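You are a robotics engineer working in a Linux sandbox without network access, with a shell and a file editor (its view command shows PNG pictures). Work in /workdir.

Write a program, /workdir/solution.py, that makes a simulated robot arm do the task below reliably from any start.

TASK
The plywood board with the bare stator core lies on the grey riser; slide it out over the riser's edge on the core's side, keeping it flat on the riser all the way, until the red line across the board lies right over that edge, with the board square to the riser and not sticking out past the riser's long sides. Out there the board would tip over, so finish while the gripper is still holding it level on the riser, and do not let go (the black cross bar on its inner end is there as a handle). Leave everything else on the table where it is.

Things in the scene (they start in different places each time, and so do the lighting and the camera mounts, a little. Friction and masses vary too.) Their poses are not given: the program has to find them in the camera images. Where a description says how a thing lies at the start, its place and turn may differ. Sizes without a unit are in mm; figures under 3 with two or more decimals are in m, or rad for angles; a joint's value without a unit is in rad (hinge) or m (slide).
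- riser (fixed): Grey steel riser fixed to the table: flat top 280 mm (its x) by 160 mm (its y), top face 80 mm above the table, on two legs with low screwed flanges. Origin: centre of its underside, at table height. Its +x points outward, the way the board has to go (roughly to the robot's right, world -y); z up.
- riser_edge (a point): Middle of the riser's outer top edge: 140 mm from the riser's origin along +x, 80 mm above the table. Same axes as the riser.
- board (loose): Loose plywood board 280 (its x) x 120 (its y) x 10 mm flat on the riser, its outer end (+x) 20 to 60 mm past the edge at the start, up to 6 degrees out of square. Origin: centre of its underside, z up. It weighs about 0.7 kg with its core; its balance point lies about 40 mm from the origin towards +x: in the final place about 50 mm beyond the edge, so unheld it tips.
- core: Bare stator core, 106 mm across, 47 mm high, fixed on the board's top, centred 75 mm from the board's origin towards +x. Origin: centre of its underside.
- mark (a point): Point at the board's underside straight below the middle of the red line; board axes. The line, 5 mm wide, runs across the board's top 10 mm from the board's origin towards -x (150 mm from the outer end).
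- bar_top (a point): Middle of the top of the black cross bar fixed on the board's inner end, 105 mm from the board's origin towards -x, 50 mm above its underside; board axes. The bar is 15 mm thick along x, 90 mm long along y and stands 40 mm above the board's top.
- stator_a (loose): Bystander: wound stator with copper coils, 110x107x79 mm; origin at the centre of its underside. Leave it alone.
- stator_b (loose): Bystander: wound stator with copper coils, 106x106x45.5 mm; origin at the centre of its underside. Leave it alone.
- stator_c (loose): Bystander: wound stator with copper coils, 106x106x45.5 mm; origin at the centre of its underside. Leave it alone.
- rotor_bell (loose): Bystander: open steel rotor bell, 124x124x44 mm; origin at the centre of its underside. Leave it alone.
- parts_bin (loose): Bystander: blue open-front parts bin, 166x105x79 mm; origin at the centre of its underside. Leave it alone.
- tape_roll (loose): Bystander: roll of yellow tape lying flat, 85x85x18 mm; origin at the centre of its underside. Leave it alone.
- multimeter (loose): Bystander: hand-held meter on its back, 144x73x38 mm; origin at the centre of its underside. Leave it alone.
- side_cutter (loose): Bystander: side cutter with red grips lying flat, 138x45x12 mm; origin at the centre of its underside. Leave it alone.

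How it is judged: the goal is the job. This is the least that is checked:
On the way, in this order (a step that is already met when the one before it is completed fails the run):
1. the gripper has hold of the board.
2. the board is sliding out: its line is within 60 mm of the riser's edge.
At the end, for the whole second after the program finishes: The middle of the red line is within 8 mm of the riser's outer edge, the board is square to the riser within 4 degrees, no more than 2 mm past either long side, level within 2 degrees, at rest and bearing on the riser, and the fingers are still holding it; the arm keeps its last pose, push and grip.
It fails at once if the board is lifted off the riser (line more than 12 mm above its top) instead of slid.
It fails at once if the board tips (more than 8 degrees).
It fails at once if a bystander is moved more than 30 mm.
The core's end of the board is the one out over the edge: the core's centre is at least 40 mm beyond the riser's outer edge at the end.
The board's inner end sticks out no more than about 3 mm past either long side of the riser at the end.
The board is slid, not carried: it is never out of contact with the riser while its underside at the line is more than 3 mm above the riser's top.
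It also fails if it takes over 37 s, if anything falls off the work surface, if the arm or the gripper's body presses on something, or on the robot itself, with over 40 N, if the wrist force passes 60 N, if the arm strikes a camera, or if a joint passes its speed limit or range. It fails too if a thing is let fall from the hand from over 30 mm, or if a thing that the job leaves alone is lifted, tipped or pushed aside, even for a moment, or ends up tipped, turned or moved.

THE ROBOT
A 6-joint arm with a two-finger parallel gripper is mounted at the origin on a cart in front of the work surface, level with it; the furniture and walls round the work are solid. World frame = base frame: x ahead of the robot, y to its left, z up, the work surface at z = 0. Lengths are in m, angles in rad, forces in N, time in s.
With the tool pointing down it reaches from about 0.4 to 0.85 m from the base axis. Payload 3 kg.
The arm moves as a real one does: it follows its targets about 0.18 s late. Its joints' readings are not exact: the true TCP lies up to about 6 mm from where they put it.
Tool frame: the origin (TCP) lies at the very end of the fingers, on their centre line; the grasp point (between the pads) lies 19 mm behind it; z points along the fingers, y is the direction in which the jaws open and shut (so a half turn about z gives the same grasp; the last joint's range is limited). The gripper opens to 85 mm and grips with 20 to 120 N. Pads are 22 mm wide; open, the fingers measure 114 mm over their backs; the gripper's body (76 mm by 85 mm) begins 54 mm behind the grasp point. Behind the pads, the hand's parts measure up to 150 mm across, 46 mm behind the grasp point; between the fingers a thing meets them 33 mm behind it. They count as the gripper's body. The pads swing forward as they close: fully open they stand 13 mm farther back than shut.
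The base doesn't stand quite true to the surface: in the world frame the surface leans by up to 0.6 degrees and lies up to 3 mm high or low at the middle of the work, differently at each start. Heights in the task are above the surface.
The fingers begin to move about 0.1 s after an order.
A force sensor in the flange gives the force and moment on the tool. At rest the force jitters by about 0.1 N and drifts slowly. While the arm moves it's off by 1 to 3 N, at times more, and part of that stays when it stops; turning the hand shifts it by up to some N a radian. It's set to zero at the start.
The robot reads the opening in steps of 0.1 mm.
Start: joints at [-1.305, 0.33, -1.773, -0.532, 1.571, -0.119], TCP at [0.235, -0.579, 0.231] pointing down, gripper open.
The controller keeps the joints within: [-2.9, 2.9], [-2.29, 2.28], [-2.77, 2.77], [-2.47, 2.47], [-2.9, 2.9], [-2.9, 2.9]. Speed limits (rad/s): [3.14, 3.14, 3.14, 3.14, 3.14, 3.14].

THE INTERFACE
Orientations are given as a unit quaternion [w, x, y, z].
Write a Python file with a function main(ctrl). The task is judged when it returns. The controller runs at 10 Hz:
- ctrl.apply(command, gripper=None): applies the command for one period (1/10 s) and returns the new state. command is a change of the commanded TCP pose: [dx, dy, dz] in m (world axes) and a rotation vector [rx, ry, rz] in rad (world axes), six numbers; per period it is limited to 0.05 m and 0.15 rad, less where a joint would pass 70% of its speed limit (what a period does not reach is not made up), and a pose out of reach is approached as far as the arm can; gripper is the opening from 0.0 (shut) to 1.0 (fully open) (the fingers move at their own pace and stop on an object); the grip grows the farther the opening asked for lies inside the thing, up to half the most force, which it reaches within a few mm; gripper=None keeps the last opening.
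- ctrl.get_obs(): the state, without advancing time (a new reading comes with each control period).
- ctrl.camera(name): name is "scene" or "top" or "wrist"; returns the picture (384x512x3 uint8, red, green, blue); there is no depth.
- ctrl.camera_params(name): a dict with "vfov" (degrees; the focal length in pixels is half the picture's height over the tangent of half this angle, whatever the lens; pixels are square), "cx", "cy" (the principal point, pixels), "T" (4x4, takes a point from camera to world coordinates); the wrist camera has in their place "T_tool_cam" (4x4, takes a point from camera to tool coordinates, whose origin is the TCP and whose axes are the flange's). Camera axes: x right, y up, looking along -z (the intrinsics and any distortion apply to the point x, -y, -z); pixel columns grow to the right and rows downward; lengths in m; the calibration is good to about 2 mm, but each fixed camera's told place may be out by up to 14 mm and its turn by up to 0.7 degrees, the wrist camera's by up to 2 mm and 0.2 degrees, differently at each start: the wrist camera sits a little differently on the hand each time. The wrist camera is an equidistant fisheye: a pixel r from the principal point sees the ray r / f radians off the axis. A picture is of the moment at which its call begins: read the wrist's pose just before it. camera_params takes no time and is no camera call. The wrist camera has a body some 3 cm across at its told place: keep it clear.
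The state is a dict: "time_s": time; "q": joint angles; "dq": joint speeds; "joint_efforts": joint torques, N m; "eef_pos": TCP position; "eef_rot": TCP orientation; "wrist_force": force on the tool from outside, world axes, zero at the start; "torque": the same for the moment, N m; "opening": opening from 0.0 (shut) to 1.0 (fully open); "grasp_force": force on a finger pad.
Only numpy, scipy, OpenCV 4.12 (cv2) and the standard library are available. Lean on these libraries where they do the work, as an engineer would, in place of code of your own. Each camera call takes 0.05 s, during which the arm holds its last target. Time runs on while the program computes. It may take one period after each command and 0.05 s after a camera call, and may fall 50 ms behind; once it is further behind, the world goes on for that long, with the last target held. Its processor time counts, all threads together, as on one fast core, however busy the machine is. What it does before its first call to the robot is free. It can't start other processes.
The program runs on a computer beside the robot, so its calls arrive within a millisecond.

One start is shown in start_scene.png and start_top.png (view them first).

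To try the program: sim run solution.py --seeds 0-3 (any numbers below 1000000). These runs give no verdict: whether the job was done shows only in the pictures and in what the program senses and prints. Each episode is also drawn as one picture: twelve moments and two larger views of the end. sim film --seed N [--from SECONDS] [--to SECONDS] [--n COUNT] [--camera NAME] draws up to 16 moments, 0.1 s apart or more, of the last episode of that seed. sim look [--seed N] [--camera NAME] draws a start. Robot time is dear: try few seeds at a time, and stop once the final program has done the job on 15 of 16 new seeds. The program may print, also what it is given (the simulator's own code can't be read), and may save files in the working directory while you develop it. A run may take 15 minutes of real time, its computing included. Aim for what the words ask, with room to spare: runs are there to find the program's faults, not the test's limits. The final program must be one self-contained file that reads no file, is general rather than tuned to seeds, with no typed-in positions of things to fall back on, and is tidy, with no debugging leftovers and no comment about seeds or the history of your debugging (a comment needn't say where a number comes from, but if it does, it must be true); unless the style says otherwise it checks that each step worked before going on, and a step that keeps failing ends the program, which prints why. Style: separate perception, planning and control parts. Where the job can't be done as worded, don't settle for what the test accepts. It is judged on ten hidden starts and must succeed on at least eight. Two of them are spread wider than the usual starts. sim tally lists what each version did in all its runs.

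View /workdir/start_scene.png

View /workdir/start_top.png

```bash
cd /workdir; ls -la; sim --help; sim run --help; sim look --help; sim film --help; python3 -V; nproc
```

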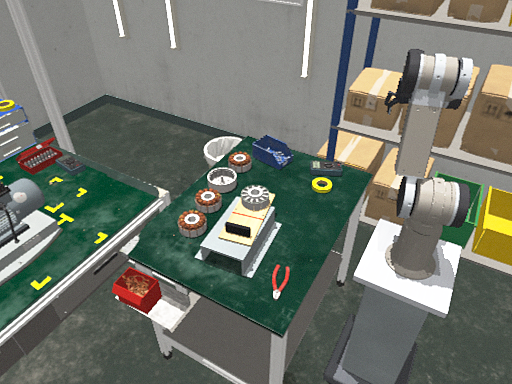

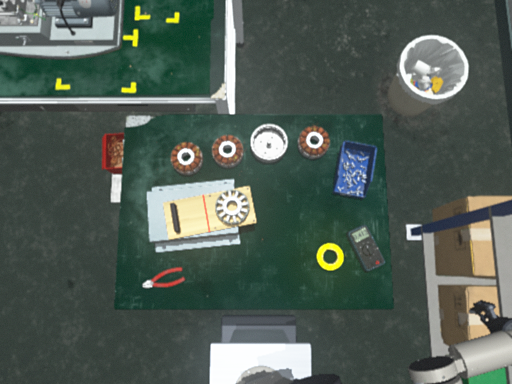

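```text
total 676
drwxr-xr-x  3 agent agent   4096 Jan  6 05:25 .
drwxr-xr-x 23 root  root    4096 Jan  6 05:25 ..
drwxr-xr-x  2 agent agent   4096 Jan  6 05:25 pics
-rw-r--r--  1 agent agent 369910 Jan  1  1970 start_scene.png
-rw-r--r--  1 agent agent 303750 Jan  1  1970 start_top.png
usage: sim [-h] {run,look,film,tally} ...

positional arguments:
  {run,look,film,tally}

options:
  -h, --help            show this help message and exit
usage: sim run [-h] [--seeds SEEDS] [--film] program

positional arguments:
  program

options:
  -h, --help     show this help message and exit
  --seeds SEEDS
  --film
usage: sim look [-h] [--seed SEED] [--camera CAMERA]

options:
  -h, --help       show this help message and exit
  --seed SEED
  --camera CAMERA
usage: sim film [-h] [--seed SEED] [--from START] [--to STOP] [--n N]
                [--camera CAMERA]

options:
  -h, --help       show this help message and exit
  --seed SEED
  --from START
  --to STOP
  --n N
  --camera CAMERA
Python 3.13.15
4
```

```bash
cd /workdir; mkdir -p d; cat > probe.py <<'E'
import numpy as np, cv2, pickle, time
def main(ctrl):
    o=ctrl.get_obs(); print(o)
    D={}
    for c in ("scene","top","wrist"):
        p=ctrl.camera_params(c); print(c,p)
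        D[c]=(ctrl.camera(c),p)
    pickle.dump((D,o),open(f"d/probe_{time.time():.0f}.pkl","wb"))
E
sim run probe.py --seeds 0; ls d pics; python3 -c "
import cv2
for n in ['top','scene']:
    i=cv2.imread(f'start_{n}.png'); print(i.shape)
i=cv2.imread('start_top.png')[130:300,100:300];cv2.imwrite('d/a.png',cv2.resize(i,None,fx=5,fy=5,interpolation=cv2.INTER_CUBIC))
i=cv2.imread('start_scene.png')[150:300,160:340];cv2.imwrite('d/b.png',cv2.resize(i,None,fx=5,fy=5,interpolation=cv2.INTER_CUBIC))"
```

View /workdir/d/a.png

View /workdir/d/b.png

```text
seed 0: ran (1.45 s)
  peaks (forces smoothed over 0.04 s; joint_speed as a share of its limit): {'wrist_N': 0.01, 'joint_speed': 0.0}
  printed:
    {'time_s': 0.0, 'q': array([-1.30497231,  0.33038007, -1.77326524, -0.53166863,  1.57079995,
           -0.11902188]), 'dq': array([ 8.13467262e-04, -5.43181123e-04, -1.60286280e-03, -9.00164680e-04,
           -1.33579702e-03,  6.63728424e-05]), 'joint_efforts': array([-8.60504413e-02, -4.92554762e+01,  2.30028695e+01, -5.63717258e+00,
           -2.01917759e-04,  1.53453943e-03]), 'eef_pos': array([ 0.23455234, -0.5790659 ,  0.23073904]), 'eef_rot': array([-3.86959902e-04,  8.29281567e-01, -5.58830685e-01, -4.45611639e-04]), 'wrist_force': array([0., 0., 0.]), 'torque': array([-2.83423899e-05, -3.98786480e-04,  2.41230089e-04]), 'grasp_force': 0.0, 'opening': 1.0003747072599531}
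    scene {'vfov': 52.90049863760625, 'cx': 255.93146116392546, 'cy': 186.2571416800302, 'T': array([[-0.89404824,  0.26995151, -0.35749675,  0.03509645],
           [-0.44748127, -0.57546718,  0.68454221,  1.01432633],
           [-0.02093444,  0.77198686,  0.63529366,  1.04483329],
           [ 0.        ,  0.        ,  0.        ,  1.        ]])}
    top {'vfov': 49.32800754566889, 'cx': 252.51714729689257, 'cy': 195.29284876801978, 'T': array([[-0.00308518,  0.98564892, -0.16878   ,  0.39300882],
           [-0.99998754, -0.00370346, -0.00334856,  0.01791308],
           [-0.00392558,  0.16876757,  0.98564806,  1.40250324],
           [ 0.        ,  0.        ,  0.        ,  1.        ]])}
    wrist {'vfov': 58.18829271200243, 'cx': 255.75747623232525, 'cy': 186.2502349541095, 'T_tool_cam': array([[-1.07241038e-03,  9.47893750e-01,  3.18584822e-01,
             8.26085873e-02],
           [ 9.99999423e-01,  1.03648597e-03,  2.82283339e-04,
            -2.31806760e-03],
           [-6.26340861e-05,  3.18584941e-01, -9.47894315e-01,
            -1.43630923e-01],
           [ 0.00000000e+00,  0.00000000e+00,  0.00000000e+00,
             1.00000000e+00]])}
1 run
d:
probe_1799213181.pkl

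pics:
(384, 512, 3)
(384, 512, 3)
```

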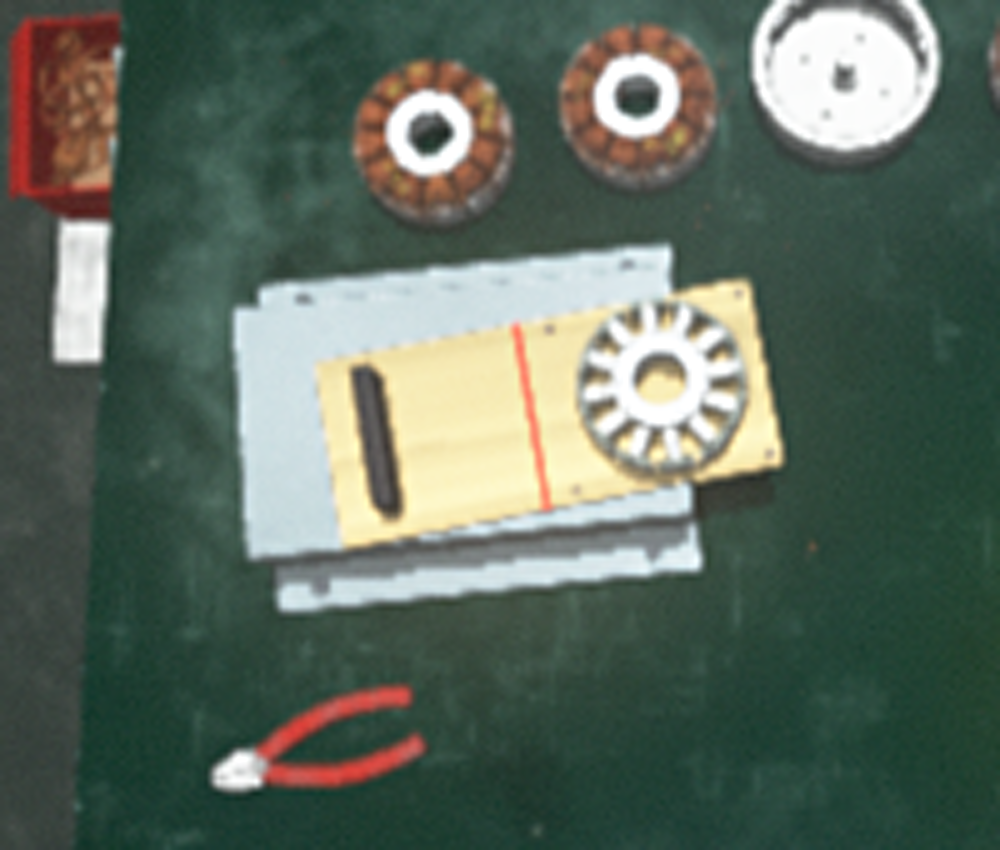

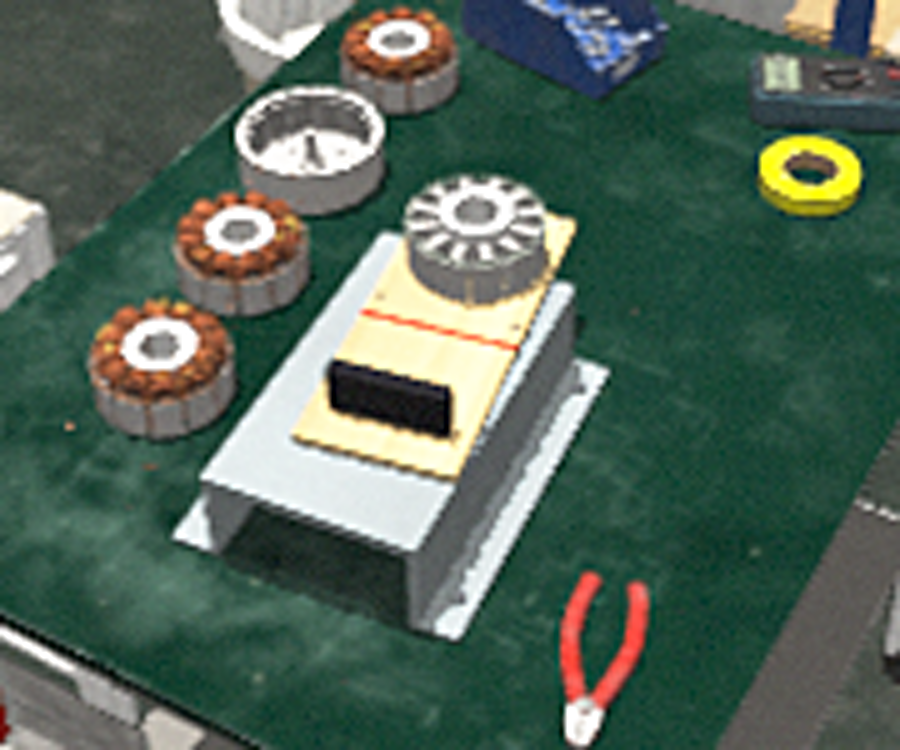

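```bash
cd /workdir; for s in 1 2 3 4 5 6 7 8 9 10 11 12; do sim look --seed $s --camera top; done; ls pics
```

```text
picture: /workdir/pics/look_1.png
picture: /workdir/pics/look_2.png
picture: /workdir/pics/look_3.png
picture: /workdir/pics/look_4.png
picture: /workdir/pics/look_5.png
picture: /workdir/pics/look_6.png
picture: /workdir/pics/look_7.png
picture: /workdir/pics/look_8.png
picture: /workdir/pics/look_9.png
picture: /workdir/pics/look_10.png
picture: /workdir/pics/look_11.png
picture: /workdir/pics/look_12.png
look_1.png
look_10.png
look_11.png
look_12.png
look_2.png
look_3.png
look_4.png
look_5.png
look_6.png
look_7.png
look_8.png
look_9.png
```

```bash
cd /workdir; python3 -c "
import cv2,numpy as np
I=[cv2.imread(f'pics/look_{s}.png') for s in range(1,13)];print(I[0].shape)
I=[cv2.resize(i,(512,384)) for i in I]
cv2.imwrite('d/a.png',np.vstack([np.hstack([i[70:340,60:440] for i in I[k:k+4]]) for k in (0,4,8)]))"
```

View /workdir/d/a.png

```text
(384, 512, 3)
```

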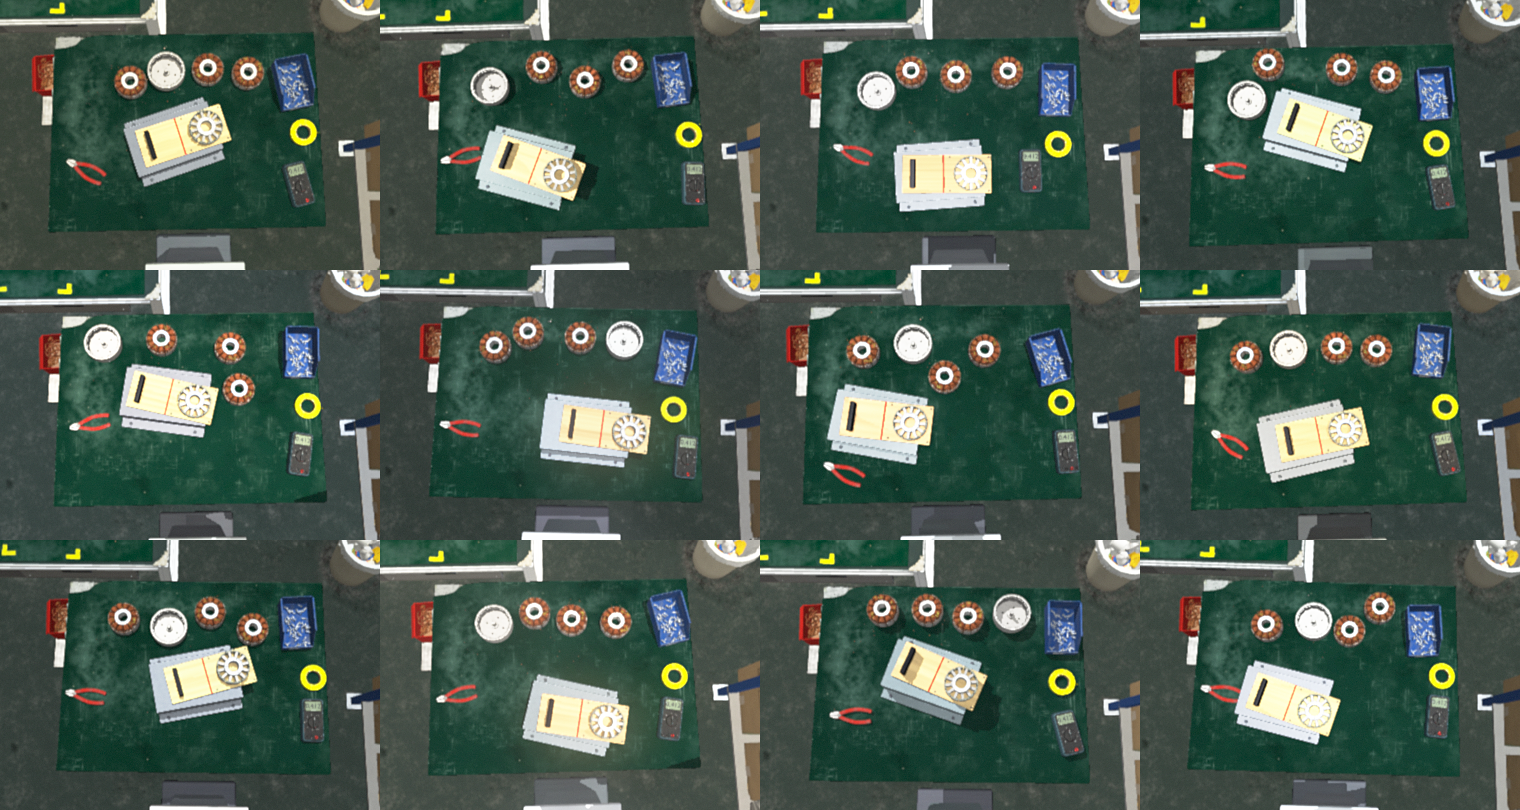

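```bash
cd /workdir; cat > probe.py <<'E'
import numpy as np, cv2, pickle, time
from scipy.spatial.transform import Rotation as Rot
def R_of(o):
    w,x,y,z=o['eef_rot']; return Rot.from_quat([x,y,z,w])
def coarse(img,p):
    f=192/np.tan(np.radians(p['vfov'])/2); T=p['T']
    res=.002
    X,Y=np.meshgrid(np.arange(.3,1.0,res),np.arange(-.5,.5,res),indexing='ij')
    P=np.stack([X,Y,np.full_like(X,.09)],-1)
    c=(P-T[:3,3])@T[:3,:3]
    u=p['cx']+f*c[...,0]/-c[...,2]; v=p['cy']-f*c[...,1]/-c[...,2]
    o=cv2.remap(img,u.astype('f4'),v.astype('f4'),cv2.INTER_LINEAR)
    h=cv2.cvtColor(o,cv2.COLOR_RGB2HSV)
    m=cv2.inRange(h,(12,40,120),(35,160,255))
    m=cv2.morphologyEx(m,cv2.MORPH_CLOSE,np.ones((7,7),'u1'))
    n,l,s,_=cv2.connectedComponentsWithStats(m)
    k=1+np.argmax(s[1:,4])
    (cx,cy),(w,hh),a=cv2.minAreaRect(P[l==k][:,:2].astype('f4'))
    a=np.radians(a+(90 if w<hh else 0)); 
    if np.sin(a)>0:a-=np.pi
    print(cx,cy,w,hh,np.degrees(a))
    return np.array([cx,cy]),a
def main(ctrl):
    D=[]
    def snap(c):
        o=ctrl.get_obs(); D.append((c,ctrl.camera(c),ctrl.camera_params(c),o))
    snap('top');snap('scene')
    c,a=coarse(D[0][1],D[0][2])
    o=ctrl.get_obs(); st={'p':o['eef_pos'].copy(),'R':R_of(o)}
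    def go(p,R,T):
        n=int(T*10);p0=st['p'];R0=st['R'];rv=(R*R0.inv()).as_rotvec()
        for i in range(1,n+1):
            s=i/n;s=s*s*(3-2*s)
            pp=p0+(p-p0)*s;RR=Rot.from_rotvec(rv*s)*R0
            o=ctrl.apply(np.r_[pp-st['p'],(RR*st['R'].inv()).as_rotvec()]);st['p']=pp;st['R']=RR
        for i in range(6):o=ctrl.apply(np.zeros(6))
        print(o['time_s'],o['eef_pos']-p,np.degrees((R_of(o)*R.inv()).as_rotvec()),o['wrist_force'],o['q'])
    ex=np.array([np.cos(a),np.sin(a),0]);ey=np.array([-ex[1],ex[0],0]);ez=np.array([0,0,1.])
    R=Rot.from_matrix(np.c_[ey,ex,-ez]);C=np.r_[c,0]
    go(C-.03*ex-.02*ey+.28*ez,R,3.5);snap('wrist')
    go(C-.03*ex-.04*ey+.22*ez,R,1);snap('wrist')
    go(C-.105*ex+.17*ez,R,1);snap('wrist');snap('top');snap('scene')
    pickle.dump(D,open(f"d/probe_{c[0]:.3f}_{c[1]:.3f}.pkl","wb"))
E
rm d/*.pkl; sim run probe.py --seeds 1-2; python3 -c "
import cv2,numpy as np,pickle,glob
r=[np.hstack([d[1] for d in pickle.load(open(f,'rb')) if d[0]=='wrist']) for f in sorted(glob.glob('d/*.pkl'))]
cv2.imwrite('d/a.png',np.vstack(r)[...,::-1])"
```

View /workdir/d/a.png

```text
seed 1: ran (8.95 s)
  peaks (forces smoothed over 0.04 s; joint_speed as a share of its limit): {'wrist_N': 0.75, 'joint_speed': 0.21}
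  printed:
    0.5443973541259766 0.04742695391178131 0.12528207898139954 0.28260189294815063 -73.00918197631835
    4.2 [ 0.00013798 -0.00028805  0.00058367] [-5.62857725e-05 -7.29481104e-02  2.42515431e-03] [ 0.65733285  4.90885444 -0.1121365 ] [-0.00814767 -0.00801888 -2.00522834 -0.42768629  1.57080574 -0.30473571]
    5.85 [ 0.00017744 -0.00025262  0.00062431] [-0.00092151 -0.07222663  0.00773265] [0.96730683 5.39164314 0.55387799] [-0.02015803  0.0353186  -2.18318872 -0.64897165  1.57080574 -0.3168387 ]
    7.5 [ 0.0001215  -0.00027103  0.00056438] [ 0.00848093 -0.06635133  0.00414128] [0.59145417 4.7982441  0.44472041] [ 0.1404538   0.23089411 -2.16189996 -0.82316511  1.57078081 -0.15616421]
seed 2: ran (8.95 s)
  peaks (forces smoothed over 0.04 s; joint_speed as a share of its limit): {'wrist_N': 0.89, 'joint_speed': 0.26}
  printed:
    0.47347450256347656 0.12760211527347565 0.28457850217819214 0.12591364979743958 -111.54097747802734
    4.2 [-7.43046950e-05 -1.31030828e-04  5.33228308e-04] [ 0.00942246 -0.04770146 -0.00167323] [-0.21849728  0.39882022  0.21570927] [ 0.18513541 -0.08770322 -2.07993837 -0.42228741  1.5708047   0.5611256 ]
    5.85 [ 6.69974353e-05 -3.41200508e-04  6.23287450e-04] [-0.05541469 -0.07103705 -0.00419858] [0.05814722 0.63329284 0.59676176] [ 0.20777711 -0.02914411 -2.24771441 -0.64878758  1.56959416  0.58381076]
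    7.5 [-6.62330435e-05 -3.82585665e-04  5.23516037e-04] [-0.05571473 -0.05853014 -0.00534821] [-0.56318075  0.75768003  0.19398474] [ 0.28131865  0.28652344 -2.0822486  -0.79868708  1.56957851  0.65737254]
seed 1 drawn, picture: /workdir/pics/film_3_1.png
seed 2 drawn, picture: /workdir/pics/film_3_2.png
2 run
```

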